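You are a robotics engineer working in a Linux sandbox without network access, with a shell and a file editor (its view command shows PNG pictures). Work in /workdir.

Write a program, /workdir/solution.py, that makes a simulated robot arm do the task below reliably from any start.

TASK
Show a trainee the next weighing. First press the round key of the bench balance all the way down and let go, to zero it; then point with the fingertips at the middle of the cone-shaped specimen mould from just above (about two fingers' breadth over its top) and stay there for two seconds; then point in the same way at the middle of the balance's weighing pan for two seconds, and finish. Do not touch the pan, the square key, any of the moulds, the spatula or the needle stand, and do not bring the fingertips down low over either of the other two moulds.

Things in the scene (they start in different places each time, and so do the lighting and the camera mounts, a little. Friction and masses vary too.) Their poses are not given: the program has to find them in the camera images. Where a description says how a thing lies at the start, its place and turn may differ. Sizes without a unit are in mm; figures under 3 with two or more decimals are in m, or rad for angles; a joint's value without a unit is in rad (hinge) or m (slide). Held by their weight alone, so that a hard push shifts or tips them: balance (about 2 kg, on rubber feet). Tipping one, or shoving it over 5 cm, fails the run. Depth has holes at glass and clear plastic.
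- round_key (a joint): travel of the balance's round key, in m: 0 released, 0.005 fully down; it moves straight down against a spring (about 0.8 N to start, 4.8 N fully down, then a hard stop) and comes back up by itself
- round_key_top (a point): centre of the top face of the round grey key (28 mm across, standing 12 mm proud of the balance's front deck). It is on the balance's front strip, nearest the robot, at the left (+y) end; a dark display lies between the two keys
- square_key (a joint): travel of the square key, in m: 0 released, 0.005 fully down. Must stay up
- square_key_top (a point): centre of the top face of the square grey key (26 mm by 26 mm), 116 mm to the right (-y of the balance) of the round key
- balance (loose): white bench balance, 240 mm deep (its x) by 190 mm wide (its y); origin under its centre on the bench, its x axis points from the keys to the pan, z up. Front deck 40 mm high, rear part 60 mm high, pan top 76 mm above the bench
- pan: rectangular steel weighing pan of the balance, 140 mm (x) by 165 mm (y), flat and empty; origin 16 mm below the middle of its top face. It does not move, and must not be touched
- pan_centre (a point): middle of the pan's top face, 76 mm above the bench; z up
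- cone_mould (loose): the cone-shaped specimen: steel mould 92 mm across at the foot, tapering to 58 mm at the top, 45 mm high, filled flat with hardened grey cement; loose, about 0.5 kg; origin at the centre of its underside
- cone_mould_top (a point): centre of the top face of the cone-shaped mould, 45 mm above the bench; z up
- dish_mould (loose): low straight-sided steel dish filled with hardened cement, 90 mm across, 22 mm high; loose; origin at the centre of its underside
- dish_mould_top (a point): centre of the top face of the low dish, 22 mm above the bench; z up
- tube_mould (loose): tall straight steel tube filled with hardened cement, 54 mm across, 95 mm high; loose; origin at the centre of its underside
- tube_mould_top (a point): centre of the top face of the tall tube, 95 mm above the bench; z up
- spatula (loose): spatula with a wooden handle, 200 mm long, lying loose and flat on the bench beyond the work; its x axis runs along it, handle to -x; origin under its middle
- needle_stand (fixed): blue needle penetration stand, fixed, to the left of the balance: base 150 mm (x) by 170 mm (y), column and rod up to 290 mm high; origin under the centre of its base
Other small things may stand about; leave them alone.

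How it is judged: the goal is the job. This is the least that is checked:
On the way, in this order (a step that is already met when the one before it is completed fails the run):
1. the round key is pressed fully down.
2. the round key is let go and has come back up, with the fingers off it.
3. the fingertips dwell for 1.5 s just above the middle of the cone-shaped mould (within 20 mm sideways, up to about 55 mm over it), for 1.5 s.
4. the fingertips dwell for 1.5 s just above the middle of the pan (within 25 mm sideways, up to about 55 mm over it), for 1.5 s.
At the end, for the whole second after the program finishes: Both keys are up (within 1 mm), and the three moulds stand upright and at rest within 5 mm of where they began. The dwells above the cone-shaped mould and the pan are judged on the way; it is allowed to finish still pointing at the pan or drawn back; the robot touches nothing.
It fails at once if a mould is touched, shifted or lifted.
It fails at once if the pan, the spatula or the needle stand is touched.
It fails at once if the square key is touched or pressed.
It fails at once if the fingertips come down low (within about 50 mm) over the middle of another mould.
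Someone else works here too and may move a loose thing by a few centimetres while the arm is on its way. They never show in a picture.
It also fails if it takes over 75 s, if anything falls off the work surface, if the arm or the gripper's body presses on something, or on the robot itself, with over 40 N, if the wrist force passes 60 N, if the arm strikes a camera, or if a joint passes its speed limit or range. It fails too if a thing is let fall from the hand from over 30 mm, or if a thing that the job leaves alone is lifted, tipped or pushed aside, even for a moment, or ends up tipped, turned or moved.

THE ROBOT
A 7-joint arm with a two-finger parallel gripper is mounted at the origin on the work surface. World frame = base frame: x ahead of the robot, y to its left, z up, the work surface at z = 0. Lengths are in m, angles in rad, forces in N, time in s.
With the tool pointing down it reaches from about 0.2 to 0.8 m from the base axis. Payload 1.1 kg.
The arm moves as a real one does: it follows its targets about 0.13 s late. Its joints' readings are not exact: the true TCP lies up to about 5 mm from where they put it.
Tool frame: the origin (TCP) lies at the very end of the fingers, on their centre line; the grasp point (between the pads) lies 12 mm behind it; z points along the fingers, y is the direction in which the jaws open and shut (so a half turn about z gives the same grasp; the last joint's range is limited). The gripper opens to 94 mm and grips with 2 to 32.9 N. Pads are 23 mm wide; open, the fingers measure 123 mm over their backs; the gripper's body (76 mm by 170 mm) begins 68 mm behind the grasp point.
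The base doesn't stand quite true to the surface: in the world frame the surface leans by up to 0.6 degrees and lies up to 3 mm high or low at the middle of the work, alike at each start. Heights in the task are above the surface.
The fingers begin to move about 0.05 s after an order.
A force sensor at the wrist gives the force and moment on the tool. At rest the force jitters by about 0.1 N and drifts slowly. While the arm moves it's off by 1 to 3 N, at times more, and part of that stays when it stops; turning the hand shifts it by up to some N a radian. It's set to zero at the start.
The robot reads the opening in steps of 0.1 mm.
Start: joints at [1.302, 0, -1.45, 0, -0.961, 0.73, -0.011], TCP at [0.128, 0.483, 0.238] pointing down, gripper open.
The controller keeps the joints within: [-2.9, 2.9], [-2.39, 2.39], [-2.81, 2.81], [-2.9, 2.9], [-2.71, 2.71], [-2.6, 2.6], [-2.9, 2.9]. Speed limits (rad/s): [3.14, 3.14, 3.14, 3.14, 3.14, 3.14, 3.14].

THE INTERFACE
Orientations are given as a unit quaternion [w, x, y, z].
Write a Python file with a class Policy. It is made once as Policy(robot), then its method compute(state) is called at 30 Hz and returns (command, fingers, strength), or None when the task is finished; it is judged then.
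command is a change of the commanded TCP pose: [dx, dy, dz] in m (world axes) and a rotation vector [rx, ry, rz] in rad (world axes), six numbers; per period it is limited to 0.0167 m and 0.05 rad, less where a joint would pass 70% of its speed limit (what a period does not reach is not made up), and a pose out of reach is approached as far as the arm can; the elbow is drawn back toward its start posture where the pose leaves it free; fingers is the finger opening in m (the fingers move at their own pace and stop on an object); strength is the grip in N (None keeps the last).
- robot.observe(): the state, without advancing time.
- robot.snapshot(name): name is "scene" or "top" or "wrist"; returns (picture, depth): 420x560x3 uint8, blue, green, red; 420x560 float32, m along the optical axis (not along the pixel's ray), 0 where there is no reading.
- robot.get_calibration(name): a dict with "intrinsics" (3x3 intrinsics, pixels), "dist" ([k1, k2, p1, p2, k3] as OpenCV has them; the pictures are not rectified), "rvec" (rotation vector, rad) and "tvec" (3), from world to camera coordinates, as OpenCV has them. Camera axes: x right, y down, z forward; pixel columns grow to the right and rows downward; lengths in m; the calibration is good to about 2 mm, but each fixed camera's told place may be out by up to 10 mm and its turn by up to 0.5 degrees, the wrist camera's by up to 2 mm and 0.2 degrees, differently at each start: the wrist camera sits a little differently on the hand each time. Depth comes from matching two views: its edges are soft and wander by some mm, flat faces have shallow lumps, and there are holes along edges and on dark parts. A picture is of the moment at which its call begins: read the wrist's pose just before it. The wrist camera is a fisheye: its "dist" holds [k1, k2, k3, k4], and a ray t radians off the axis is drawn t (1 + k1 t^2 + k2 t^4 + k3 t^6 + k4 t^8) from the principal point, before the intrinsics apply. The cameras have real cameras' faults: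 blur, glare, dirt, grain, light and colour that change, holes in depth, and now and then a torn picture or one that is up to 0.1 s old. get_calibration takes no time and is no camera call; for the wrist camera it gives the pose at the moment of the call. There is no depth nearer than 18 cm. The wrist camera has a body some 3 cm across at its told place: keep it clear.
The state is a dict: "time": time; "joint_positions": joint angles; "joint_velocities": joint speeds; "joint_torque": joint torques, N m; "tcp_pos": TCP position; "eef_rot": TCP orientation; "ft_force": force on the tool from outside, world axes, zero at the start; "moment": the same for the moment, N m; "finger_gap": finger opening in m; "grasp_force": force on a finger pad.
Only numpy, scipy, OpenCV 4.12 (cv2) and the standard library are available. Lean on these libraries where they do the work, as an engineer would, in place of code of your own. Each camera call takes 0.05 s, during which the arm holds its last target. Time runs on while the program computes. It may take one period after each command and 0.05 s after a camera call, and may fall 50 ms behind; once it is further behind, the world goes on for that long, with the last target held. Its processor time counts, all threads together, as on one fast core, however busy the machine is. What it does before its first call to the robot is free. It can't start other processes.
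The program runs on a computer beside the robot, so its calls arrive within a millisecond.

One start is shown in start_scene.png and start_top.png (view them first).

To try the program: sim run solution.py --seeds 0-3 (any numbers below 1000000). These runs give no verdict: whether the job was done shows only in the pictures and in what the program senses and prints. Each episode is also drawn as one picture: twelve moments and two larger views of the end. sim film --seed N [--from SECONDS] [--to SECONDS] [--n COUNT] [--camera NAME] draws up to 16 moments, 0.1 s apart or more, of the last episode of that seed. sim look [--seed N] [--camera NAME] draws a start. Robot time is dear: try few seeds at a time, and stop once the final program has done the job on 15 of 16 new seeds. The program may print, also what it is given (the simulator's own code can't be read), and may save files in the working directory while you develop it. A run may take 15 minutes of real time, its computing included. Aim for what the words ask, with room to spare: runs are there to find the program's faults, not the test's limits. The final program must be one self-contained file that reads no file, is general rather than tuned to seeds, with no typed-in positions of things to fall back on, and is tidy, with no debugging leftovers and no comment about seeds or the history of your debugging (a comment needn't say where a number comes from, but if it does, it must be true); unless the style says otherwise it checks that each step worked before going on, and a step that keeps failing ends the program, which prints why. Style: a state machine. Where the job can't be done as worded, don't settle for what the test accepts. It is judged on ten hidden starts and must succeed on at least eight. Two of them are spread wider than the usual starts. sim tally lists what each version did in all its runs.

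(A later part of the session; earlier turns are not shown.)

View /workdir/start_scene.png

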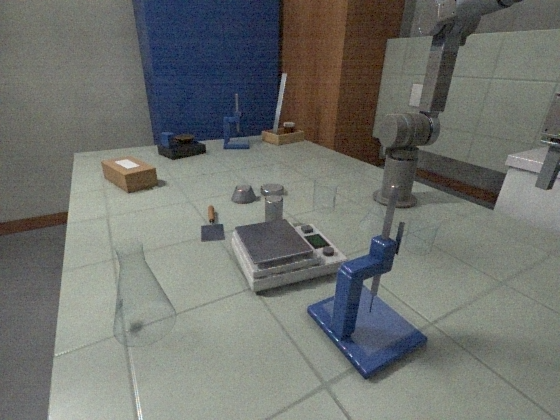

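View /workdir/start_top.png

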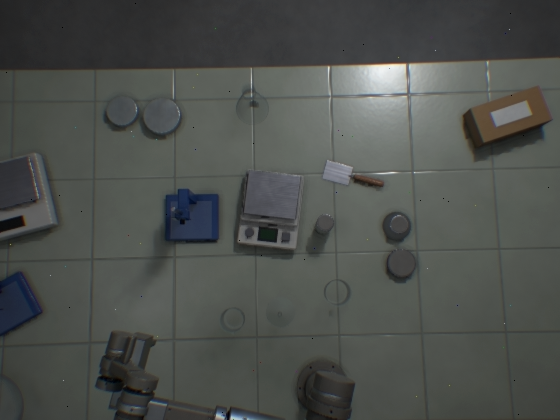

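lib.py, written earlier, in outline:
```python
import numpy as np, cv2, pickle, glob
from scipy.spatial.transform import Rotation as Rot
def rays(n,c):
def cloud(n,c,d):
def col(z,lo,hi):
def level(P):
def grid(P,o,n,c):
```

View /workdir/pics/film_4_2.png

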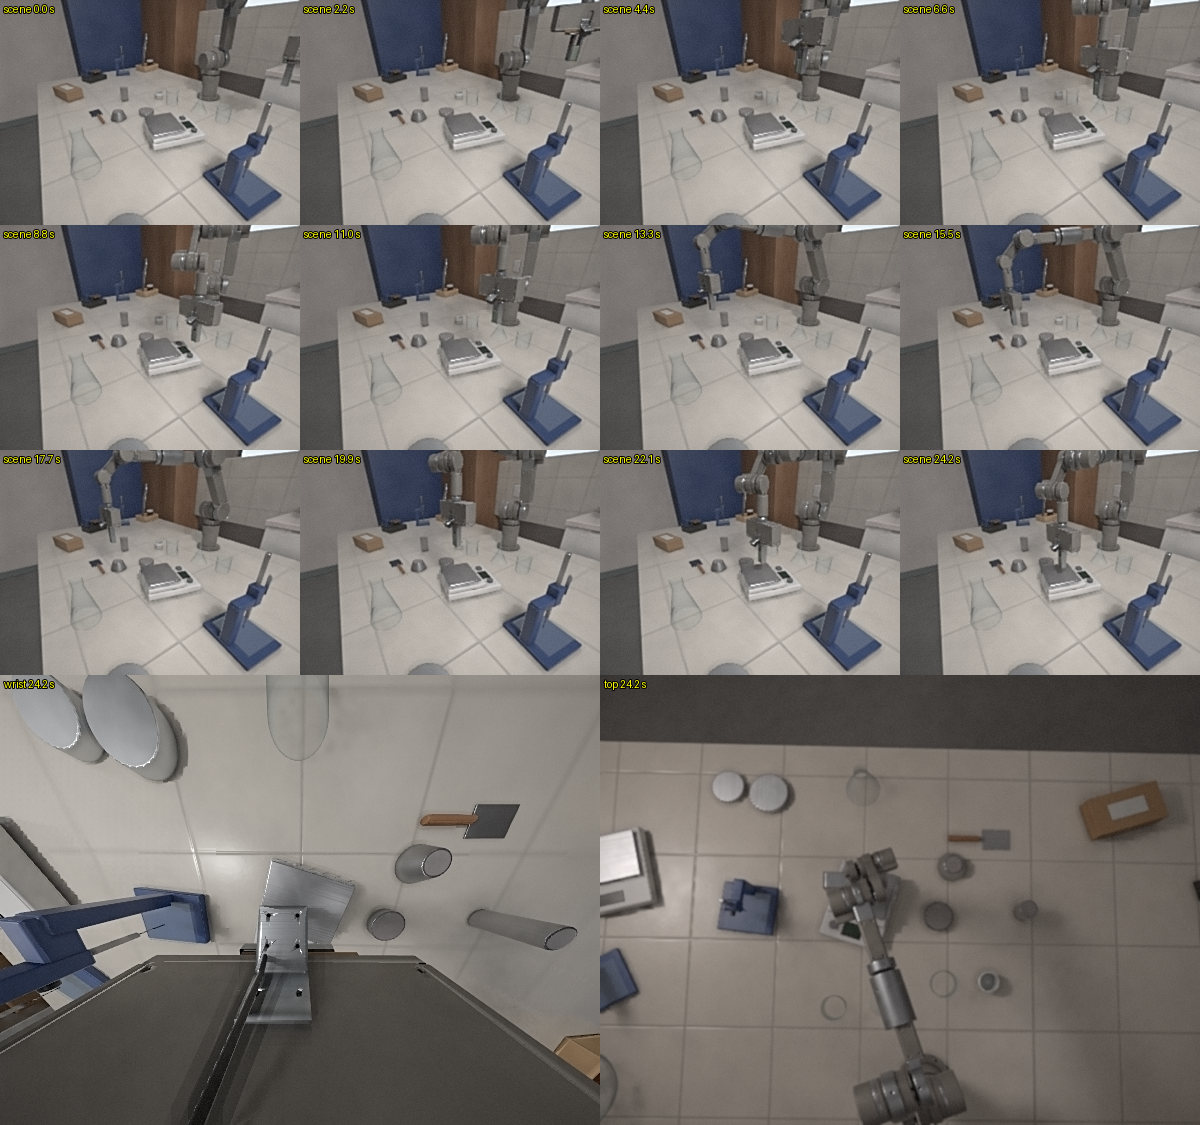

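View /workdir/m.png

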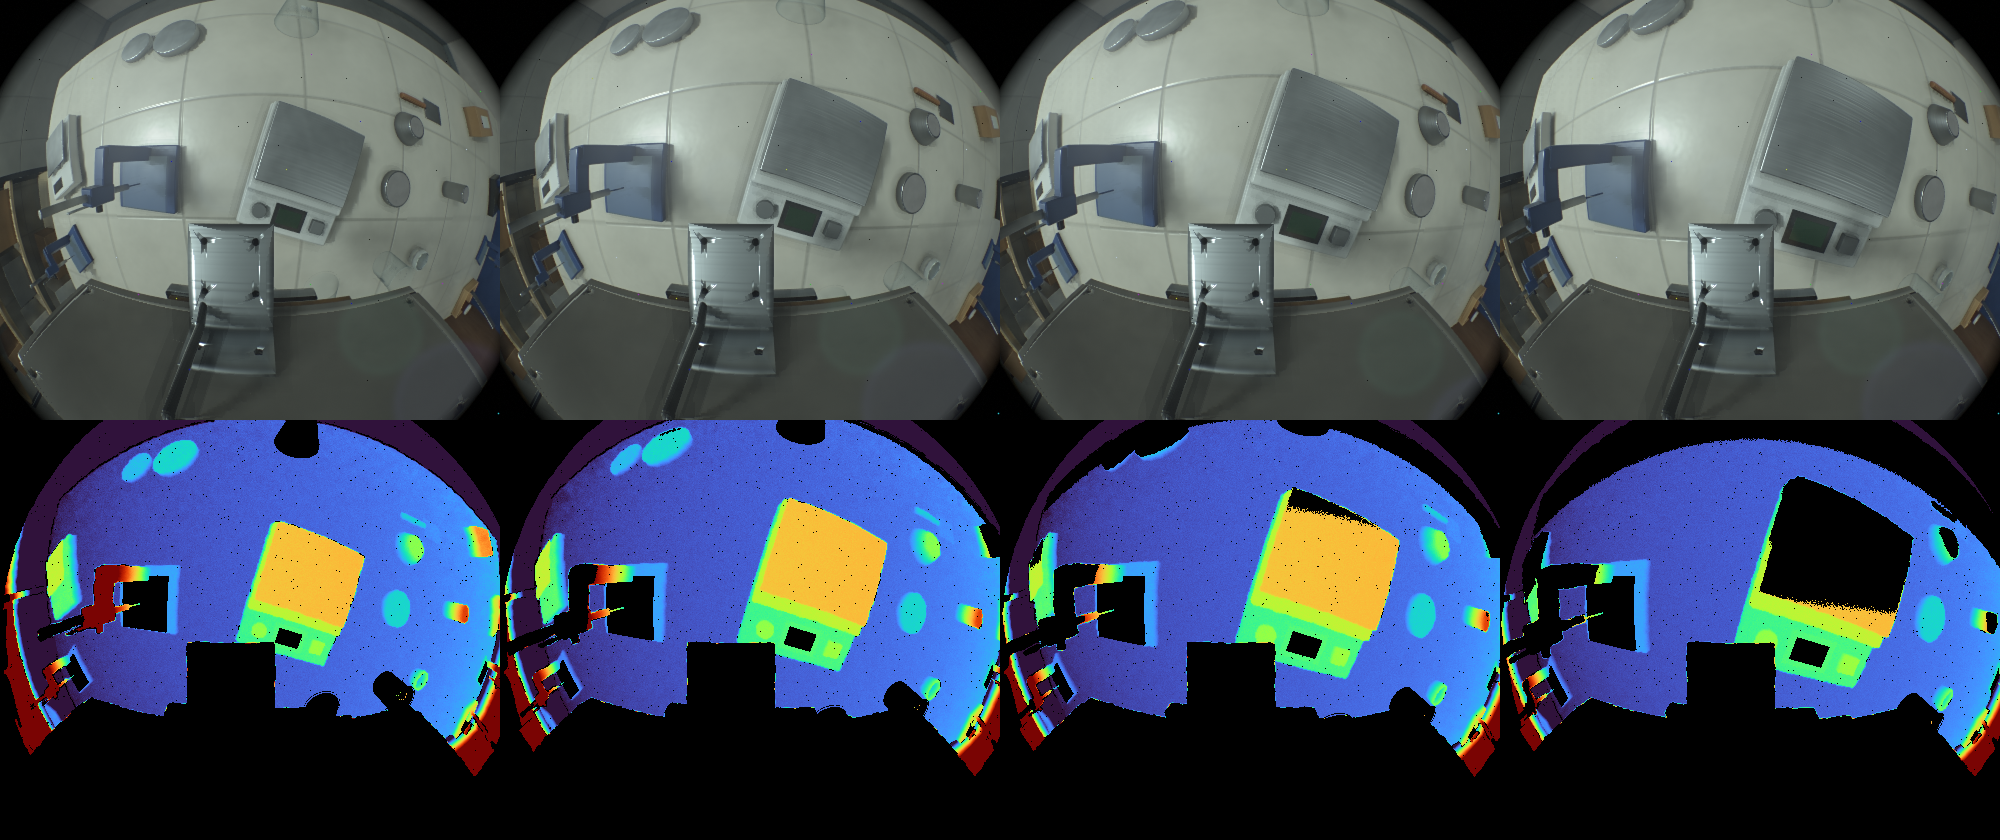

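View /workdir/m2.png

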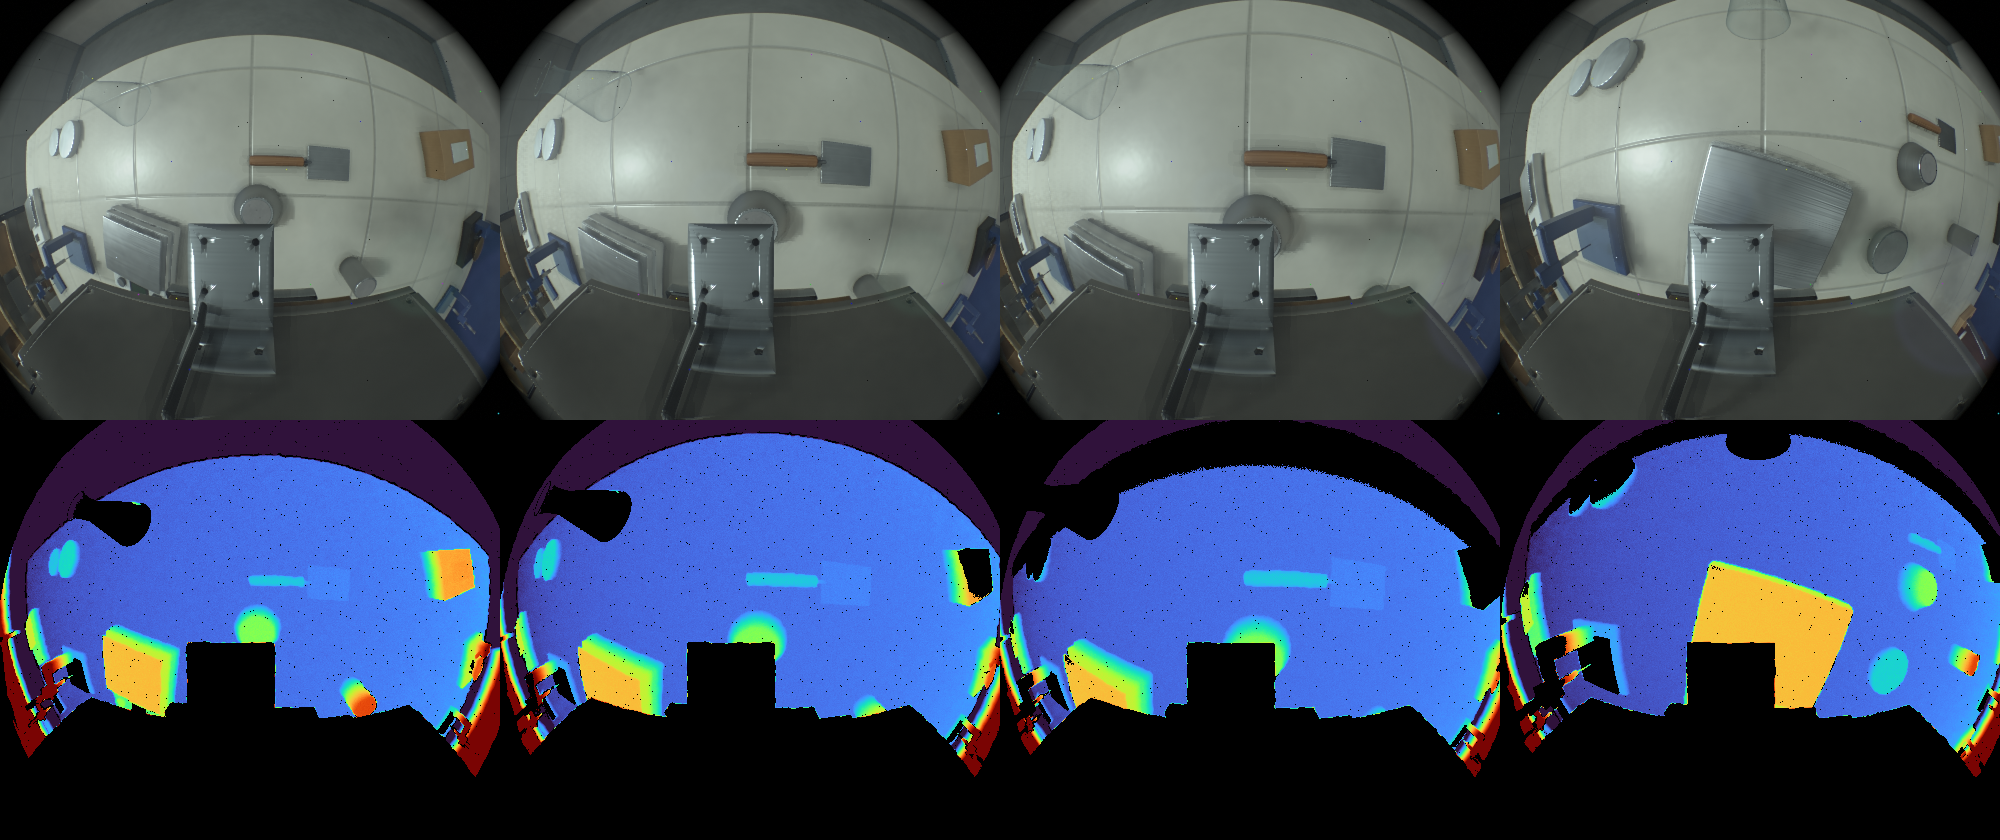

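```bash
cd /workdir; cat > meas.py <<'E'
from lib import *
S=pickle.load(open(sorted(glob.glob('data/w*'))[-1],'rb'))['shots']
W={s[4]:s for s in S if s[0]=='wrist'}
ims=[]
for k in ['key0.22','key0.16','key0.13','pan0.2']:
    n,c,im,d,_,st=W[k];P=cloud(n,c,d).reshape(-1,3);P=P[np.hypot(P[:,0]-.53,P[:,1]-.21)<.3]
    P,w=level(P)
    T=P[(abs(P[:,2]-.076)<.004)&(np.hypot(P[:,0]-.55,P[:,1]-.21)<.15)]
    if k!='key0.13':
      (cx,cy),(a,b),ang=cv2.minAreaRect((T[:,:2]*1000).astype(np.float32));ang=np.radians((ang+45)%90-45)
    print(k,w,cx,cy,a,b,ang,np.median(T[:,2]))
    M=np.array([[np.cos(ang),-np.sin(ang)],[np.sin(ang),np.cos(ang)]]);C=np.array([cx,cy])/1e3
    Q=np.c_[(P[:,:2]-C)@M,P[:,2]]
    for s in(1,-1):
        K=Q[(abs(Q[:,0]+.13)<.022)&(abs(Q[:,1]-s*.058)<.025)&(Q[:,2]>.047)]
        if len(K):print('  key',K.mean(0).round(4),len(K))
    v=np.zeros((600,480,3),np.uint8);cc=col(Q[:,2:3],-.01,.09)[:,0]
    for q,x in zip(Q,cc): cv2.circle(v,(int(240-q[1]*2000),int(200-q[0]*2000)),1,x.tolist(),-1)
    u=np.stack(np.meshgrid(np.arange(480),np.arange(600)),-1).reshape(-1,2);xy=np.c_[(200-u[:,1])/2000,(240-u[:,0])/2000]@M.T+C
    X=np.c_[xy,xy@w[:2]+w[2]+.052]
    uv=cv2.fisheye.projectPoints(X[None],c['rvec'],c['tvec'],c['intrinsics'],c['dist'])[0].reshape(600,480,2).astype(np.float32)
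    o=cv2.remap(im,uv,None,cv2.INTER_CUBIC)
    pr=np.zeros((200,480,3),np.uint8)
    for q in Q[abs(Q[:,1]-.058)<.006]: cv2.circle(pr,(int(300+q[0]*1500),int(180-q[2]*1500)),0,(255,255,255))
    for x in np.arange(-.18,.12,.02): cv2.line(pr,(int(round(300+x*1500)),190),(int(round(300+x*1500)),200),(0,255,0))
    for s in (1,-1):
      for I in(v,o):cv2.circle(I,(240-s*116,200+260),28,(0,0,255),1)
    ims.append(np.vstack([v,o,pr]))
cv2.imwrite('m.png',np.hstack(ims))
E
python3 meas.py
```

View /workdir/m.png

```text
key0.22 [ 0.00096455 -0.0141904  -0.00151356] 512.8775024414062 205.1649169921875 165.60000610351562 209.559326171875 -0.28988495149707055 0.07616352753562937
  key [-0.1115  0.0637  0.0554] 7
  key [-0.113  -0.0608  0.2269] 1
key0.16 [ 0.0008124  -0.01433716 -0.00145876] 529.837158203125 196.1348876953125 165.68038940429688 210.74058532714844 -0.2905448828151922 0.07616076693767693
  key [-0.1101  0.0669  0.0555] 7
key0.13 [ 0.00104175 -0.01412505 -0.00170658] 529.837158203125 196.1348876953125 165.68038940429688 210.74058532714844 -0.2905448828151922 0.07617008933475128
  key [-0.1151  0.0388  0.0699] 4
pan0.2 [ 0.00019219 -0.01266409 -0.00157293] 546.92236328125 192.34271240234375 164.71286010742188 174.99227905273438 -0.29253879152333456 0.07622120874193325
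  key [-0.1131 -0.0661  0.0512] 18
```

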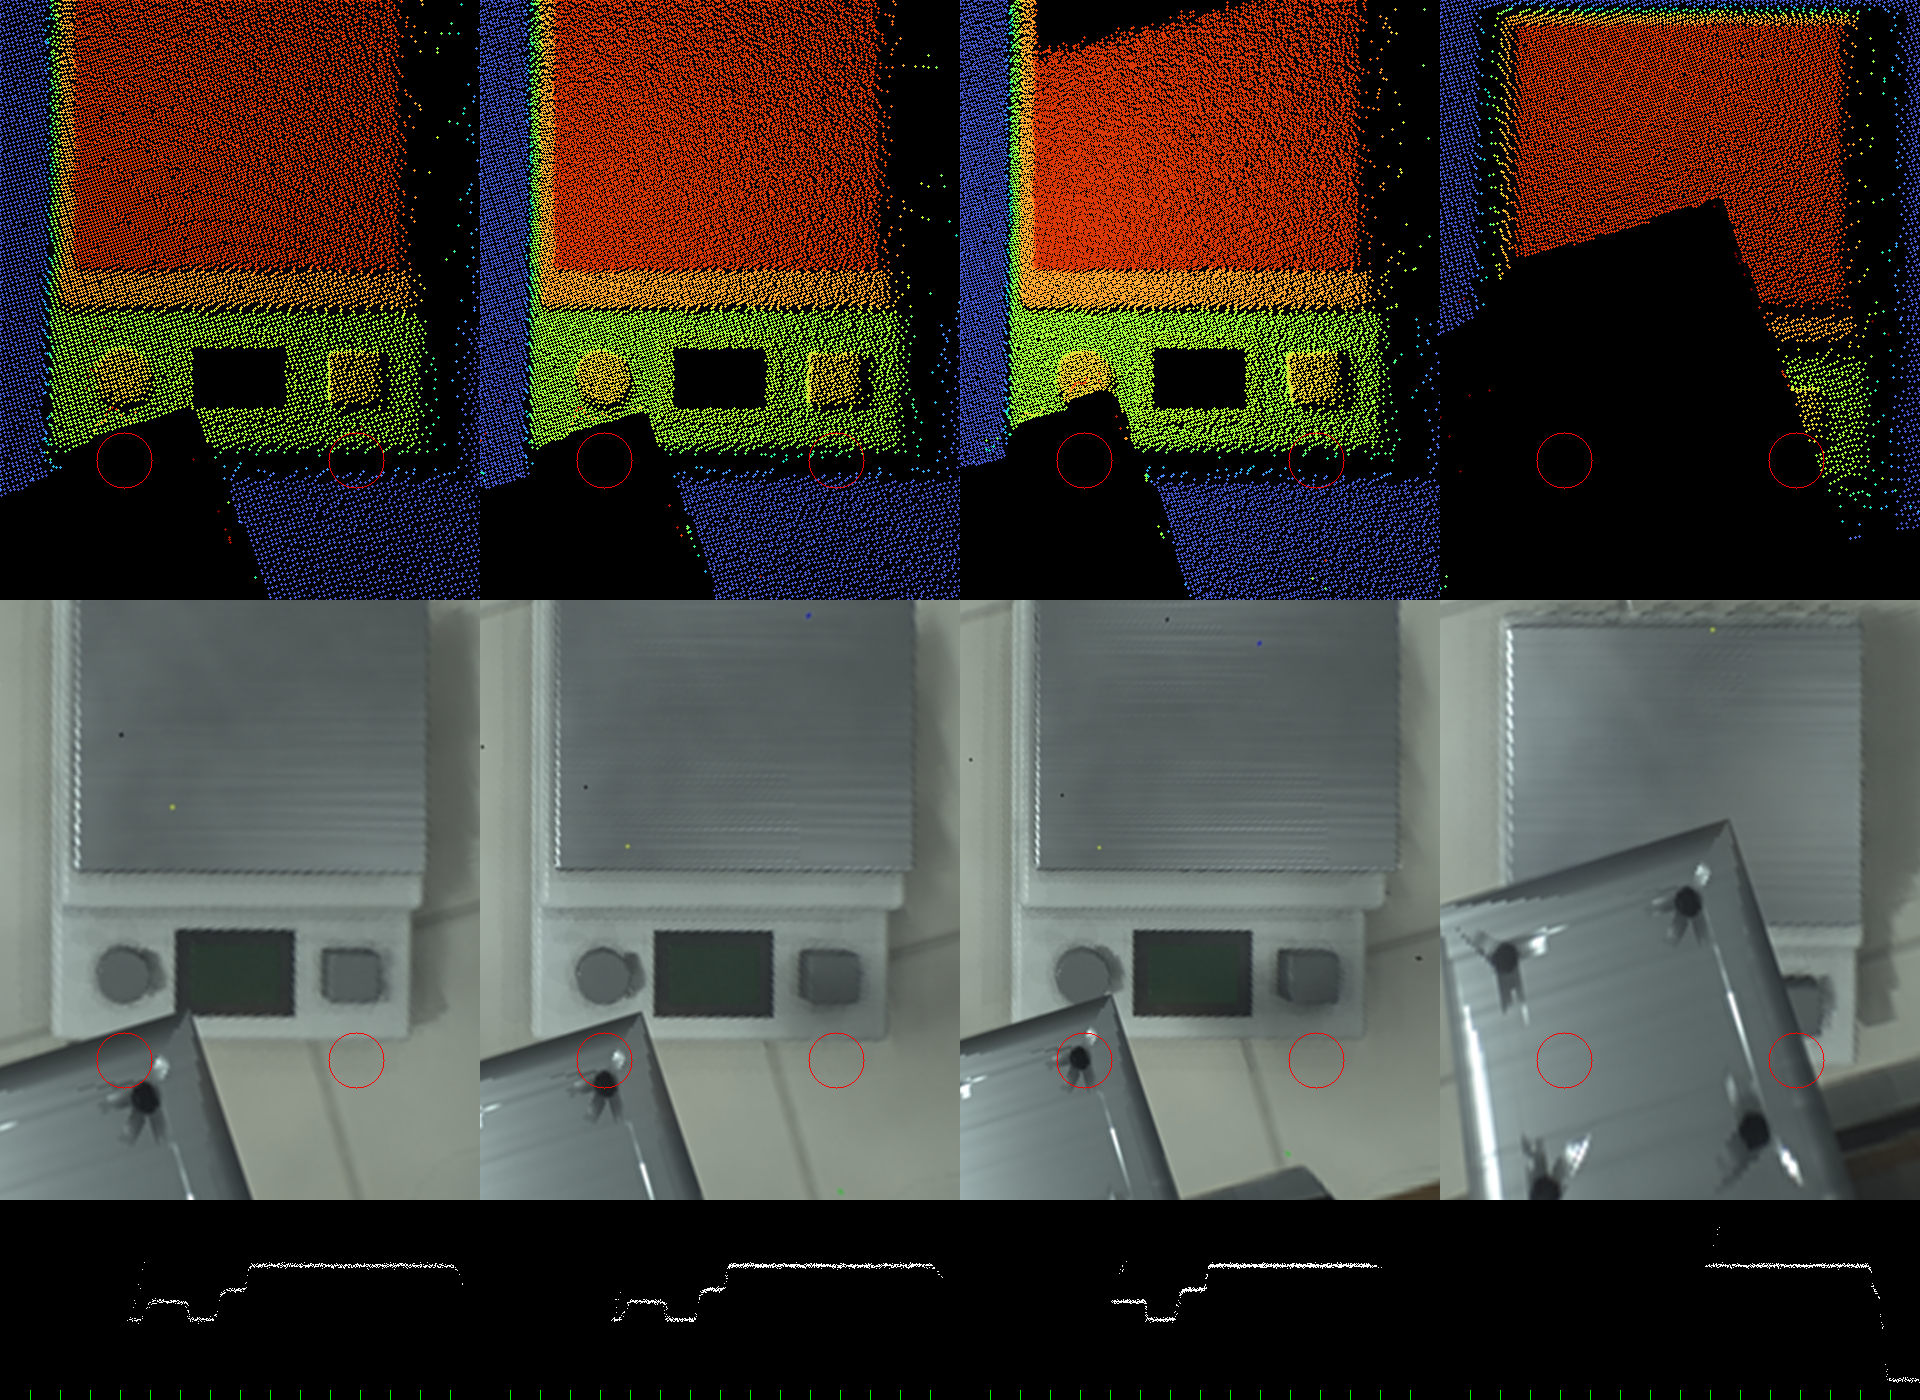

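```bash
cd /workdir; cat > solution.py <<'E'
"""Zero the bench balance, then point at the cone-shaped mould and at the pan.

A fixed camera finds the balance and the mould roughly; the wrist camera measures them
from above and again from close by, since someone may move them meanwhile. Things are
recognised by their shape in the depth pictures. The key is pressed by feel.
"""
from dataclasses import dataclass
from enum import Enum, auto

import cv2
import numpy as np
from scipy.optimize import least_squares
from scipy.spatial.transform import Rotation

RATE = 30.0
HOLD = np.zeros(6)
UP = np.array([0.0, 0.0, 1.0])

# Points in the frame of the thing they belong to.
ROUND_KEY = np.array([-0.082, 0.058, 0.052])
SQUARE_KEY = np.array([-0.082, -0.058, 0.052])
PAN_CENTRE = np.array([0.042, 0.0, 0.076])
CONE_TOP = np.array([0.0, 0.0, 0.045])
KEY_TRAVEL = 0.005

# Motion
CLEAR_HEIGHT = 0.34      # fingertips pass over the needle stand
TRAVEL_HEIGHT = 0.21     # fingertips pass well over the moulds
VIEW_SETBACK = 0.035     # keeps the hand from hiding the target from the wrist camera
KEY_HOVER = 0.032        # the keys are still within the wrist camera's depth range
KEY_RUN_UP = 0.008
POINT_HEIGHT = 0.032     # two fingers' breadth
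POINT_TIME = 2.2
FAST, SLOW, PRESS_SPEED = 0.30, 0.15, 0.008
TURN_SPEED = 0.9
GRIP = 15.0
PRESS_FORCE = 8.5        # the spring's 4.8 N plus room for the sensor's error
BUMP_FORCE = 10.0

# Perception and checks
REACH = 0.85
CELL = 0.005
MAX_MISMATCH = 0.33
KEY_TOLERANCE = 0.004
POINT_TOLERANCE = 0.008
MAX_FAILURES = 4
DEADLINE = 66.0


class StepFailed(Exception):
    """A step did not have the effect it should have had."""


# ------------------------------------------------------------------ shapes

def turn(xy, angle):
    c, s = np.cos(angle), np.sin(angle)
    return xy @ np.array([[c, s], [-s, c]])


def box_outline(xy, centre, size):
    """Signed distance from a rectangle, negative inside."""
    return np.max(np.abs(xy - centre) - np.asarray(size) / 2, axis=-1)


def disc_outline(xy, centre, radius):
    """Signed distance from a circle, negative inside."""
    return np.linalg.norm(xy - centre, axis=-1) - radius


class Balance:
    name = "balance"
    radius = 0.17
    yaws = np.radians(np.arange(-90, 91, 4))     # the keys face the robot

    @staticmethod
    def footprint(xy):
        return box_outline(xy, (0, 0), (0.240, 0.190))

    @classmethod
    def _blocks(cls, xy):
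        return [(cls.footprint(xy), 0.040),
                (box_outline(xy, (0.036, 0), (0.168, 0.180)), 0.060),
                (box_outline(xy, PAN_CENTRE[:2], (0.140, 0.165)), PAN_CENTRE[2]),
                (box_outline(xy, SQUARE_KEY[:2], (0.026, 0.026)), SQUARE_KEY[2]),
                (disc_outline(xy, ROUND_KEY[:2], 0.014), ROUND_KEY[2])]

    @classmethod
    def height(cls, xy):
        return np.max([top * (side < 0) for side, top in cls._blocks(xy)], axis=0)

    @classmethod
    def distance(cls, xy, z):
        return np.min([np.maximum(side, z - top) for side, top in cls._blocks(xy)], axis=0)


class Cone:
    name = "cone-shaped mould"
    radius = 0.06
    yaws = np.zeros(1)
    _foot, _rim, _top = 0.046, 0.029, CONE_TOP[2]
    _taper = (_foot - _rim) / _top

    @classmethod
    def footprint(cls, xy):
        return disc_outline(xy, (0, 0), cls._foot)

    @classmethod
    def height(cls, xy):
        return np.clip(-cls.footprint(xy) / cls._taper, 0, cls._top)

    @classmethod
    def distance(cls, xy, z):
        side = (cls.footprint(xy) + cls._taper * z) / np.hypot(1, cls._taper)
        return np.maximum(side, z - cls._top)


# -------------------------------------------------------------- perception

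@dataclass
class Sighting:
    """Where a thing stands, the bench's plane, and the points seen (x, y, height)."""
    xy: np.ndarray
    yaw: float
    bench: np.ndarray
    points: np.ndarray

    def world(self, point):
        xy = self.xy + turn(point[:2], self.yaw)
        return np.r_[xy, point[2] + self.bench @ np.r_[xy, 1]]

    def height_at(self, point, radius=0.009):
        """Measured height over the bench around a point of the thing, None if unseen."""
        near = disc_outline(self.points[:, :2], self.world(point)[:2], radius) < 0
        return np.median(self.points[near, 2]) if near.sum() >= 10 else None


def pixel_rays(calibration, shape):
    """Each pixel's ray in camera coordinates, scaled to unit depth."""
    pixels = np.indices(shape, float)[::-1].reshape(2, -1).T.reshape(-1, 1, 2).copy()
    intrinsics, dist = calibration["intrinsics"], calibration["dist"]
    undistort = cv2.fisheye.undistortPoints if len(dist) == 4 else cv2.undistortPoints
    flat = undistort(pixels, intrinsics, dist)[:, 0]
    return np.c_[flat, np.ones(len(flat))]


def fit_bench(points):
    """The bench as the plane z = a x + b y + c."""
    low = points[np.abs(points[:, 2]) < 0.03]
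    if len(low) < 500:
        raise StepFailed("the bench does not show in the depth picture")
    low = low[::1 + len(low) // 5000]
    design = np.c_[low[:, :2], np.ones(len(low))]
    return least_squares(lambda plane: design @ plane - low[:, 2], [0, 0, np.median(low[:, 2])],
                         loss="cauchy", f_scale=0.003).x


def match_shape(shape, points, centre, spread):
    """Best (x, y, yaw) of the shape within `spread` of `centre`, on a map of heights.

    The mismatch is the r.m.s. height error over the cells that have a reading, relative
    to the shape's own r.m.s. height there.
    """
    half, steps = int(np.ceil(shape.radius / CELL)), int(np.ceil(spread / CELL))
    size = 2 * (half + steps) + 1
    cells = np.rint((points[:, :2] - centre) / CELL).astype(int) + half + steps
    inside = np.all((cells >= 0) & (cells < size), axis=1)
    index = cells[inside] @ (size, 1)
    count = np.bincount(index, minlength=size * size).reshape(size, size)
    total = np.bincount(index, points[inside, 2], size * size).reshape(size, size)
    heights, seen = total / np.maximum(count, 1), count > 0

    def grid(n):
        return np.moveaxis(np.mgrid[-n:n + 1, -n:n + 1], 0, -1) * CELL

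    def correlate(image, kernel):
        return cv2.matchTemplate(np.float32(image), np.float32(kernel), cv2.TM_CCORR)

    shifts = grid(steps)
    in_range = np.linalg.norm(shifts, axis=-1) <= spread
    best, pose = MAX_MISMATCH ** 2, None
    for yaw in shape.yaws:
        local = turn(grid(half), -yaw)
        model, window = shape.height(local), shape.footprint(local) < 0.012
        energy = correlate(seen, model ** 2)
        error = correlate(heights ** 2, window) - 2 * correlate(heights, model) + energy
        usable = in_range & (energy > shape.least_seen * np.sum(model ** 2))
        mismatch = np.where(usable, error / np.maximum(energy, 1e-9), np.inf)
        at = np.unravel_index(np.argmin(mismatch), mismatch.shape)
        if mismatch[at] < best:
            best, pose = mismatch[at], np.r_[centre + shifts[at], yaw]
    if pose is None:
        raise StepFailed(f"nothing shaped like the {shape.name} is in view")
    return pose


def refine_pose(shape, points, pose):
    """Fit the surface of the shape, standing on the bench, to the points around it."""
    near = points[shape.footprint(turn(points[:, :2] - pose[:2], -pose[2])) < 0.012]
    near = near[::1 + len(near) // 8000]
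    free = 3 if len(shape.yaws) > 1 else 2

    def gaps(guess):
        x, y, yaw = np.r_[guess, pose[free:]]
        return np.minimum(shape.distance(turn(near[:, :2] - (x, y), -yaw), near[:, 2]), near[:, 2])

    fit = least_squares(gaps, pose[:free], loss="cauchy", f_scale=0.002,
                        x_scale=[0.01, 0.01, 0.1][:free], ftol=1e-4, gtol=None, max_nfev=25)
    return np.r_[fit.x, pose[free:]]


def find(shape, cloud, centre, spread):
    """Locate a shape standing on the bench within `spread` of `centre`."""
    points = cloud[disc_outline(cloud[:, :2], centre, max(spread + shape.radius, 0.25)) < 0]
    bench = fit_bench(points)
    points[:, 2] -= points[:, :2] @ bench[:2] + bench[2]
    points = points[(points[:, 2] > -0.03) & (points[:, 2] < 0.13)]
    pose = refine_pose(shape, points, match_shape(shape, points, centre, spread))
    return Sighting(pose[:2], pose[2], bench, points)


class Eyes:
    """The cameras, and the latest sighting of each thing."""

    def __init__(self, robot):
        self.robot = robot
        self.rays = {}
        self.last = {}

    def cloud(self, camera, frames=1):
        """World points from one or more depth pictures."""
        clouds = []
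        for _ in range(frames):
            calibration = self.robot.get_calibration(camera)
            _, depth = self.robot.snapshot(camera)
            if camera not in self.rays:
                self.rays[camera] = pixel_rays(calibration, depth.shape)
            depth = depth.ravel()
            points = self.rays[camera][depth > 0] * depth[depth > 0, None]
            clouds.append((points - calibration["tvec"]) @ cv2.Rodrigues(calibration["rvec"])[0])
        return np.vstack(clouds)

    def survey(self, camera):
        """Search the arm's whole reach for the things not found yet."""
        cloud = self.cloud(camera, frames=3)
        for shape in (Balance, Cone):
            if shape not in self.last:
                self.last[shape] = find(shape, cloud, np.zeros(2), REACH)

    def measure(self, shape):
        """Find a thing again with the wrist camera, near where it was last seen."""
        self.last[shape] = find(shape, self.cloud("wrist"), self.last[shape].xy, 0.11)
        return self.last[shape]


# ------------------------------------------------------------------ motion

class Arm:
    """Motions of the downward-pointing hand, as generators of one command per period."""

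    def __init__(self, robot):
        self.robot = robot
        self.target, self.attitude = self.position, self.orientation

    @property
    def position(self):
        return np.array(self.robot.observe()["tcp_pos"])

    @property
    def orientation(self):
        return Rotation.from_quat(np.roll(self.robot.observe()["eef_rot"], -1))

    @property
    def force(self):
        return np.array(self.robot.observe()["ft_force"])

    def step(self, shift, spin=(0, 0, 0)):
        self.target = self.target + shift
        self.attitude = Rotation.from_rotvec(spin) * self.attitude
        return np.r_[shift, spin]

    def wait(self, seconds):
        """Hold still; returns the mean force meanwhile."""
        forces = []
        for _ in range(round(seconds * RATE)):
            yield HOLD
            forces.append(self.force)
        return np.mean(forces, axis=0)

    def move(self, goal, speed, yaw=None, tolerance=0.004, guarded=True):
        """Go in a straight line and come to rest. `yaw` is the wrist camera's side."""
        shift, spin = goal - self.target, np.zeros(3)
        if yaw is not None:
            spin = (Rotation.from_euler("yz", [np.pi, yaw]) * self.attitude.inv()).as_rotvec()
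        seconds = max(0.4, 1.5 * np.linalg.norm(shift) / speed,
                      1.5 * np.linalg.norm(spin) / TURN_SPEED)
        phase = np.linspace(0, 1, round(seconds * RATE) + 1)
        unloaded = self.force
        for share in np.diff(phase ** 2 * (3 - 2 * phase)):
            yield self.step(share * shift, share * spin)
            if guarded and np.linalg.norm(self.force - unloaded) > BUMP_FORCE:
                raise StepFailed("the hand ran into something")
        yield from self.wait(0.4)
        miss = np.linalg.norm(self.position - goal)
        if miss > 0.004:
            # The controller drops what it cannot reach, so the target must follow the arm.
            self.target, self.attitude = self.position, self.orientation
        if miss > tolerance:
            raise StepFailed(f"the hand stopped {1000 * miss:.0f} mm from its goal")

    def rise(self, height):
        """Go straight up, unless already that high."""
        if self.target[2] < height - 0.005:
            yield from self.move(np.r_[self.target[:2], height], FAST,
                                 tolerance=np.inf, guarded=False)


# ----------------------------------------------------------- state machine

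class State(Enum):
    SURVEY = auto()
    APPROACH = auto()
    LOCATE_KEY = auto()
    ALIGN_ON_KEY = auto()
    PRESS_KEY = auto()
    CHECK_KEY_UP = auto()
    LOCATE_CONE = auto()
    POINT_AT_CONE = auto()
    LOCATE_PAN = auto()
    POINT_AT_PAN = auto()
    WITHDRAW = auto()
    DONE = auto()


class Policy:
    def __init__(self, robot):
        cv2.setNumThreads(1)
        self.robot = robot
        self.eyes = Eyes(robot)
        self.arm = Arm(robot)
        S = State
        # state: (action, next state if it works, next state if it fails)
        self.table = {
            S.SURVEY: (self.survey, S.APPROACH, S.SURVEY),
            S.APPROACH: (self.approach, S.LOCATE_KEY, S.APPROACH),
            S.LOCATE_KEY: (self.locate_key, S.ALIGN_ON_KEY, S.LOCATE_KEY),
            S.ALIGN_ON_KEY: (self.align_on_key, S.PRESS_KEY, S.LOCATE_KEY),
            S.PRESS_KEY: (self.press_key, S.CHECK_KEY_UP, S.LOCATE_KEY),
            S.CHECK_KEY_UP: (self.check_key_up, S.LOCATE_CONE, S.CHECK_KEY_UP),
            S.LOCATE_CONE: (self.locate_cone, S.POINT_AT_CONE, S.LOCATE_CONE),
            S.POINT_AT_CONE: (self.point_at_cone, S.LOCATE_PAN, S.LOCATE_CONE),
            S.LOCATE_PAN: (self.locate_pan, S.POINT_AT_PAN, S.LOCATE_PAN),
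            S.POINT_AT_PAN: (self.point_at_pan, S.WITHDRAW, S.LOCATE_PAN),
            S.WITHDRAW: (self.withdraw, S.DONE, S.DONE),
        }
        self.failures = dict.fromkeys(State, 0)
        self.state = State.SURVEY
        self.commands = self.run()

    def compute(self, state):
        command = next(self.commands, None)
        return None if command is None else (command, 0.0, GRIP)

    def run(self):
        while self.state is not State.DONE:
            action, on_success, on_failure = self.table[self.state]
            try:
                yield from action()
                self.state = on_success
            except StepFailed as reason:
                self.failures[self.state] += 1
                if self.failures[self.state] >= MAX_FAILURES or self.now > DEADLINE:
                    self.report(f"giving up, the job is not done: {reason}")
                    self.state = State.WITHDRAW
                else:
                    self.report(f"trying again: {reason}")
                    self.state = on_failure

    @property
    def now(self):
        return self.robot.observe()["time"]

    def report(self, text):
        print(f"{self.now:5.1f} s {self.state.name}: {text}")

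    # Actions of the states

    def survey(self):
        yield HOLD
        self.eyes.survey(("top", "scene")[self.failures[self.state] % 2])

    def approach(self):
        balance = self.eyes.last[Balance]
        yield from self.arm.rise(CLEAR_HEIGHT)
        yield from self.go_to_view(balance.world(ROUND_KEY), balance.yaw, CLEAR_HEIGHT)

    def locate_key(self):
        yield from self.locate(Balance, ROUND_KEY, self.eyes.last[Balance].yaw)

    def align_on_key(self):
        key = self.eyes.last[Balance].world(ROUND_KEY)
        yield from self.arm.move(key + KEY_HOVER * UP, SLOW)
        self.check_over(Balance, ROUND_KEY, KEY_TOLERANCE)

    def press_key(self):
        arm = self.arm
        key = self.eyes.last[Balance].world(ROUND_KEY)
        bottom = key[2] - KEY_TRAVEL
        yield from arm.move(key + KEY_RUN_UP * UP, SLOW)
        unloaded = yield from arm.wait(0.1)
        touch = arm.position[2]
        while (push := (arm.force - unloaded)[2]) < PRESS_FORCE:
            if push < 1.5:
                touch = arm.position[2]
            if arm.position[2] < bottom - 0.006 or arm.target[2] < bottom - 0.015:
                raise StepFailed("the fingers did not meet the key's stop")
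            yield arm.step(-PRESS_SPEED / RATE * UP)
        push = ((yield from arm.wait(0.4)) - unloaded)[2]
        stop = arm.position[2]
        yield from arm.move(key + KEY_HOVER * UP, SLOW / 2, guarded=False)
        felt = f"it gave {1000 * (touch - stop):.1f} mm and held {push:.1f} N"
        if abs(stop - bottom) > 0.006 or touch - stop < KEY_TRAVEL / 2:
            raise StepFailed(f"that did not feel like the key: {felt}")
        self.report(f"key pressed to its stop and let go: {felt}")

    def check_key_up(self):
        yield from self.locate_key()
        height = self.eyes.last[Balance].height_at(ROUND_KEY)
        if height is None:
            raise StepFailed("the round key cannot be seen")
        if height < ROUND_KEY[2] - KEY_TRAVEL / 2:
            raise StepFailed("the round key has not come back up")
        self.report(f"key is up again, {1000 * height:.1f} mm over the bench")

    def locate_cone(self):
        x, y = self.eyes.last[Cone].xy
        yield from self.locate(Cone, CONE_TOP, np.arctan2(y, x))

    def point_at_cone(self):
        yield from self.point_at(Cone, CONE_TOP)

    def locate_pan(self):
        yield from self.locate(Balance, PAN_CENTRE, self.eyes.last[Balance].yaw)

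    def point_at_pan(self):
        yield from self.point_at(Balance, PAN_CENTRE)

    def withdraw(self):
        yield from self.arm.rise(TRAVEL_HEIGHT)

    # Parts shared by the actions

    def go_to_view(self, place, yaw, height):
        """Stand back from a place to see it; after each failure, from a little further."""
        setback = VIEW_SETBACK + 0.015 * self.failures[self.state]
        xy = place[:2] - turn(np.array([setback, 0]), yaw)
        yield from self.arm.move(np.r_[xy, height], FAST, yaw, tolerance=0.04)

    def locate(self, shape, point, yaw):
        """Travel to above a point of a thing and measure where the thing is."""
        yield from self.arm.rise(TRAVEL_HEIGHT)
        yield from self.go_to_view(self.eyes.last[shape].world(point), yaw, TRAVEL_HEIGHT)
        self.eyes.measure(shape)

    def check_over(self, shape, point, tolerance):
        """See that the fingertips are over a point; returns how far aside and above."""
        offset = self.arm.position - self.eyes.measure(shape).world(point)
        aside = np.linalg.norm(offset[:2])
        if aside > tolerance:
            raise StepFailed(f"the {shape.name} is {1000 * aside:.0f} mm from where it was seen")
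        return aside, offset[2]

    def point_at(self, shape, point):
        """Hold the fingertips still just above a point, which must stay under them."""
        yield from self.arm.move(self.eyes.last[shape].world(point) + POINT_HEIGHT * UP, SLOW)
        until = self.now + POINT_TIME
        self.check_over(shape, point, POINT_TOLERANCE)
        while self.now < until:
            yield HOLD
        aside, above = self.check_over(shape, point, POINT_TOLERANCE)
        self.report(f"pointed from {1000 * above:.0f} mm above, {1000 * aside:.1f} mm aside")
E
python3 - <<'E'
s=open('/workdir/solution.py').read()
s=s.replace("    radius = 0.17\n","    radius = 0.17\n    least_seen = 0.04\n").replace("    radius = 0.06\n","    radius = 0.06\n    least_seen = 0.1\n")
open('/workdir/solution.py','w').write(s)
E
cat > off.py <<'E'
import os; os.environ['OMP_NUM_THREADS']=os.environ['OPENBLAS_NUM_THREADS']='1'
import pickle,glob,time,numpy as np,types,sys,cv2
cv2.setNumThreads(1)
src=open('solution.py').read().replace("    if pose is None:\n","    global BEST; BEST=best**.5\n    if pose is None:\n")
S=types.ModuleType('S');sys.modules['S']=S;exec(src,S.__dict__)
class R:
    def get_calibration(s,n): return s.q[0][1]
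    def snapshot(s,n): x=s.q.pop(0); return x[2],x[3]
r=R();E=S.Eyes(r)
def cl(sh): r.q=list(sh); return E.cloud(sh[0][0],len(sh))
def tr(tag,shape,c,ce,sp):
    t=time.process_time()
    try: f=S.find(shape,c,ce,sp)
    except S.StepFailed as e: print(tag,e); return
    print(tag,shape.name[:4],(f.xy*1e3).round(1),round(np.degrees(f.yaw),1),'mis %.2f t %.2f'%(S.BEST,time.process_time()-t),*([(f.world(S.ROUND_KEY)*1e3).round(1),f.height_at(S.ROUND_KEY)] if shape is S.Balance else []));return f
if __name__=='__main__':
  for f in sorted(glob.glob('data/s*')):
    sh=pickle.load(open(f,'rb'))['shots']
    for shape in(S.Balance,S.Cone):
        for tag,x in(('top',sh[:3]),('scene',sh[4:6])): tr(tag,shape,cl(x),np.zeros(2),S.REACH)
  sh=pickle.load(open(sorted(glob.glob('data/w*'))[0],'rb'))['shots']
  for x in sh:
    if x[0]=='wrist':
        if 'cone' in x[4]: tr(x[4],S.Cone,cl([x]),np.array([.66,-.08]),.11)
        else: tr(x[4],S.Balance,cl([x]),np.array([.523,.214]),.11)
E
python3 off.py
```

```text
top bala [537.6 120.5] 2.8 mis 0.15 t 0.34 [452.9 174.4  51.8] 0.04882916841805027
scene bala [536.8 129.6] 3.5 mis 0.18 t 0.27 [451.4 182.5  46.7] 0.05289651800859763
top cone [547.2 -76.6] 0.0 mis 0.22 t 0.07
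scene nothing shaped like the cone-shaped mould is in view
top bala [521.3 214.4] -16.7 mis 0.16 t 0.33 [459.4 293.5  57.2] 0.048441151172823306
scene bala [504.7 215.3] -16.5 mis 0.17 t 0.28 [442.5 294.2  40. ] 0.05243383924542251
top cone [666.2 -81.3] 0.0 mis 0.14 t 0.07
scene cone [653.2 -78. ] 0.0 mis 0.25 t 0.04
top bala [559.5 225.2] 18.6 mis 0.15 t 0.32 [463.3 254.   44.8] 0.05087928992375444
scene bala [570.  206.8] 18.1 mis 0.16 t 0.28 [474.1 236.4  43.1] 0.05234823766844691
top cone [ 468.6 -286.2] 0.0 mis 0.22 t 0.07
scene cone [ 483.2 -304.1] 0.0 mis 0.23 t 0.04
key0.22 bala [506.5 207. ] -16.7 mis 0.13 t 0.18 [444.7 286.1  46.9] 0.05218070959383084
key0.22 bala [506.9 207.1] -16.7 mis 0.12 t 0.18 [445.  286.3  46.9] 0.0523029267983955
key0.16 bala [523.3 197.9] -16.9 mis 0.15 t 0.18 [461.7 277.2  46.9] 0.052233384811254356
key0.16 bala [523.5 197.8] -16.9 mis 0.12 t 0.18 [461.9 277.2  46.9] 0.05232617114701639
key0.13 bala [523.4 197.9] -16.6 mis 0.14 t 0.19 [461.4 276.9  46.9] 0.05228874106107322
key0.13 bala [523.7 198.2] -16.9 mis 0.16 t 0.18 [462.1 277.5  46.9] 0.05230969727728017
key0.1 bala [523.1 198. ] -17.0 mis 0.21 t 0.18 [461.6 277.4  46.9] 0.052242812068395955
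key0.1 bala [523.2 197.9] -17.0 mis 0.23 t 0.18 [461.7 277.3  46.9] 0.05230617263532161
cone0.2 cone [652.3 -85.8] 0.0 mis 0.20 t 0.01
cone0.2 cone [652.4 -85.7] 0.0 mis 0.27 t 0.01
cone0.15 cone [652.6 -85.9] 0.0 mis 0.28 t 0.01
cone0.15 cone [652.6 -85.9] 0.0 mis 0.28 t 0.01
cone0.12 nothing shaped like the cone-shaped mould is in view
cone0.12 cone [652.7 -86. ] 0.0 mis 0.20 t 0.02
cone0.08 cone [652.8 -86. ] 0.0 mis 0.22 t 0.02
cone0.08 cone [652.8 -86. ] 0.0 mis 0.25 t 0.02
pan0.2 bala [522.4 199.2] -16.9 mis 0.15 t 0.18 [460.8 278.5  47. ] None
pan0.2 bala [522.4 199.1] -16.8 mis 0.14 t 0.17 [460.7 278.3  47. ] None
pan0.15 bala [522.7 199.5] -16.8 mis 0.14 t 0.19 [460.9 278.7  47. ] None
pan0.15 bala [522.5 198.7] -16.7 mis 0.12 t 0.17 [460.7 277.9  47. ] None
pan0.11 bala [522.8 199. ] -16.7 mis 0.13 t 0.19 [460.9 278.1  46.9] None
pan0.11 bala [523. 200.] -16.8 mis 0.14 t 0.18 [461.3 279.2  47. ] None
```

```bash
cd /workdir; python3 - <<'E'
s=open('solution.py').read()
def rep(a,b):
    global s
    assert s.count(a)==1,a
    s=s.replace(a,b)
rep("MAX_MISMATCH = 0.33\n","MAX_MISMATCH = 0.5\nFIT_BAND = 0.006         # a point this near a shape's surface agrees with it\nMIN_AGREEMENT = 0.75\n")
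rep('''    radius = 0.17
    least_seen = 0.04
    yaws = np.radians(np.arange(-90, 91, 4))     # the keys face the robot
''','''    radius = 0.17
    is_round = False
    least_seen = 0.03    # from close by, only the front deck has depth readings
''')
rep('''    least_seen = 0.1
    yaws = np.zeros(1)
''','''    is_round = True
    least_seen = 0.08
''')
rep("def match_shape(shape, points, centre, spread):","def match_shape(shape, points, centre, spread, yaws):")
rep("    for yaw in shape.yaws:","    for yaw in [0.0] if shape.is_round else yaws:")
rep("    free = 3 if len(shape.yaws) > 1 else 2\n","    free = 2 if shape.is_round else 3\n")
rep('''    return np.r_[fit.x, pose[free:]]
''','''    pose = np.r_[fit.x, pose[free:]]
    on_shape = shape.footprint(turn(near[:, :2] - pose[:2], -pose[2])) < 0
    if np.sum(np.abs(fit.fun[on_shape]) < FIT_BAND) < max(40, MIN_AGREEMENT * on_shape.sum()):
        raise StepFailed(f"the likeliest thing in view does not fit the {shape.name}")
    return pose
''')
rep("def find(shape, cloud, centre, spread):","def find(shape, cloud, centre, spread, yaws):")
rep("match_shape(shape, points, centre, spread))","match_shape(shape, points, centre, spread, yaws))")
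rep('''            depth = depth.ravel()
            points = self.rays[camera][depth > 0] * depth[depth > 0, None]
''','''            depth = cv2.medianBlur(depth, 3)
            # Readings along the edges of holes are unreliable.
            sound = cv2.erode(depth, np.ones((3, 3))).ravel() > 0
            points = self.rays[camera][sound] * depth.ravel()[sound, None]
''')
rep('''        for shape in (Balance, Cone):
            if shape not in self.last:
                self.last[shape] = find(shape, cloud, np.zeros(2), REACH)
''','''        keys_to_robot = np.radians(np.arange(-88, 89, 4))
        for shape in (Balance, Cone):
            if shape not in self.last:
                self.last[shape] = find(shape, cloud, np.zeros(2), REACH, keys_to_robot)
''')
rep('''        self.last[shape] = find(shape, self.cloud("wrist"), self.last[shape].xy, 0.11)
''','''        before = self.last[shape]
        yaws = before.yaw + np.radians(np.arange(-24, 25, 4))
        self.last[shape] = find(shape, self.cloud("wrist"), before.xy, SEARCH_RADIUS, yaws)
''')
rep("REACH = 0.85\n","REACH = 0.85\nSEARCH_RADIUS = 0.11\n")
open('solution.py','w').write(s)
s=open('off.py').read()
rep("S=types","src=src.replace('    if np.sum(np.abs(fit.fun','    global AG; AG=(round(float(np.mean(np.abs(fit.fun[on_shape])<FIT_BAND)),2),int(on_shape.sum()))\\n    if np.sum(np.abs(fit.fun')\nS=types")
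rep("S.find(shape,c,ce,sp)","S.find(shape,c,ce,sp,np.radians(np.arange(-48,49,4)))")
rep("print(tag,e)","print(tag,e,S.BEST,S.AG)")
rep("print(tag,shape.name[:4],","print(tag,shape.name[:4],S.AG,")
rep(": tr(tag,shape,cl(x),np.zeros(2),S.REACH)",""":
            c=cl(x);f=tr(tag,shape,c,np.zeros(2),S.REACH)
            if f: tr('   removed',shape,c[np.linalg.norm(c[:,:2]-f.xy,axis=1)>shape.radius],np.zeros(2),S.REACH)""")
open('off.py','w').write(s)
E
python3 off.py
```

```text
top bala (0.95, 6111) [538. 120.] 2.8 mis 0.16 t 0.25 [453.2 173.9  51.8] 0.04852444720616211
   removed nothing shaped like the balance is in view 0.5 (0.95, 6111)
scene bala (0.99, 4360) [536.8 129.5] 3.5 mis 0.18 t 0.18 [451.4 182.4  46.8] 0.052825609087767636
   removed the likeliest thing in view does not fit the balance 0.4168269 (0.26, 1479)
top cone (0.96, 1695) [547.2 -76.8] 0.0 mis 0.21 t 0.06
   removed the likeliest thing in view does not fit the cone-shaped mould 0.47804514 (0.53, 1851)
scene cone (0.96, 631) [549.7 -64.4] 0.0 mis 0.40 t 0.04
   removed the likeliest thing in view does not fit the cone-shaped mould 0.46425796 (0.51, 593)
top bala (0.95, 6172) [521.7 214.2] -16.0 mis 0.16 t 0.22 [458.8 292.6  57.1] 0.04849933183075813
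   removed nothing shaped like the balance is in view 0.5 (0.95, 6172)
scene bala (0.97, 5002) [504.6 215.2] -16.5 mis 0.16 t 0.18 [442.5 294.1  40. ] 0.05241936299238862
   removed the likeliest thing in view does not fit the balance 0.4530817 (0.22, 1546)
top cone (0.99, 1797) [666.1 -81.4] 0.0 mis 0.14 t 0.06
   removed nothing shaped like the cone-shaped mould is in view 0.5 (0.99, 1797)
scene cone (0.99, 1130) [653.1 -78. ] 0.0 mis 0.26 t 0.04
   removed the likeliest thing in view does not fit the cone-shaped mould 0.45570177 (0.51, 509)
top bala (0.97, 6103) [559.8 225.5] 18.9 mis 0.16 t 0.22 [463.4 253.8  44.9] 0.05057780574265305
   removed nothing shaped like the balance is in view 0.5 (0.97, 6103)
scene bala (0.99, 5753) [570.  206.7] 18.1 mis 0.17 t 0.18 [474.  236.4  43.1] 0.05231737211963214
   removed the likeliest thing in view does not fit the balance 0.39856663 (0.22, 1485)
top cone (0.98, 1907) [ 468.7 -286.5] 0.0 mis 0.22 t 0.06
   removed nothing shaped like the cone-shaped mould is in view 0.5 (0.98, 1907)
scene cone (0.99, 648) [ 483.1 -304.2] 0.0 mis 0.26 t 0.04
   removed the likeliest thing in view does not fit the cone-shaped mould 0.45016304 (0.55, 605)
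key0.22 bala (1.0, 5783) [506.4 207. ] -16.8 mis 0.13 t 0.12 [444.7 286.2  46.9] 0.05209606895230396
key0.22 bala (1.0, 5794) [507.  206.9] -16.8 mis 0.13 t 0.12 [445.2 286.1  46.9] 0.05220073629945386
key0.16 bala (1.0, 5429) [523.3 198. ] -16.8 mis 0.15 t 0.12 [461.6 277.2  46.9] 0.052142445836500934
key0.16 bala (1.0, 5429) [523.4 197.8] -17.0 mis 0.13 t 0.12 [461.9 277.2  46.9] 0.05227166101826755
key0.13 bala (1.0, 6111) [523.6 197.8] -16.7 mis 0.12 t 0.12 [461.7 276.9  46.9] 0.05225950560748077
key0.13 bala (1.0, 6107) [523.4 197.7] -16.9 mis 0.14 t 0.11 [461.8 277.   46.9] 0.05223482619529382
key0.1 bala (1.0, 4389) [523.1 197.8] -17.1 mis 0.17 t 0.11 [461.8 277.3  46.9] 0.052234664831696795
key0.1 bala (1.0, 4367) [523.3 197.9] -17.0 mis 0.16 t 0.11 [461.8 277.3  46.9] 0.05225121578254726
cone0.2 cone (1.0, 1506) [652.3 -85.8] 0.0 mis 0.11 t 0.01
cone0.2 cone (1.0, 1506) [652.4 -85.7] 0.0 mis 0.11 t 0.01
cone0.15 cone (1.0, 1622) [652.6 -85.9] 0.0 mis 0.12 t 0.01
cone0.15 cone (1.0, 1628) [652.6 -85.9] 0.0 mis 0.12 t 0.01
cone0.12 cone (1.0, 1728) [652.7 -86. ] 0.0 mis 0.14 t 0.01
cone0.12 cone (1.0, 1706) [652.7 -86. ] 0.0 mis 0.14 t 0.01
cone0.08 cone (1.0, 1861) [652.8 -86. ] 0.0 mis 0.15 t 0.01
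cone0.08 cone (1.0, 1859) [652.8 -86. ] 0.0 mis 0.15 t 0.01
pan0.2 bala (1.0, 4122) [522.4 199.2] -16.5 mis 0.11 t 0.10 [460.3 278.2  47. ] None
pan0.2 bala (1.0, 4110) [522.4 198.7] -16.7 mis 0.11 t 0.10 [460.5 277.8  47. ] None
pan0.15 bala (1.0, 5200) [522.8 200. ] -17.0 mis 0.10 t 0.12 [461.3 279.4  47. ] None
pan0.15 bala (1.0, 5220) [522.7 199.2] -16.9 mis 0.10 t 0.11 [461.1 278.5  47. ] None
pan0.11 bala (1.0, 6436) [522.9 199.5] -16.6 mis 0.12 t 0.12 [460.9 278.5  46.9] None
pan0.11 bala (1.0, 6433) [522.8 199.5] -16.9 mis 0.12 t 0.12 [461.2 278.8  46.9] None
```

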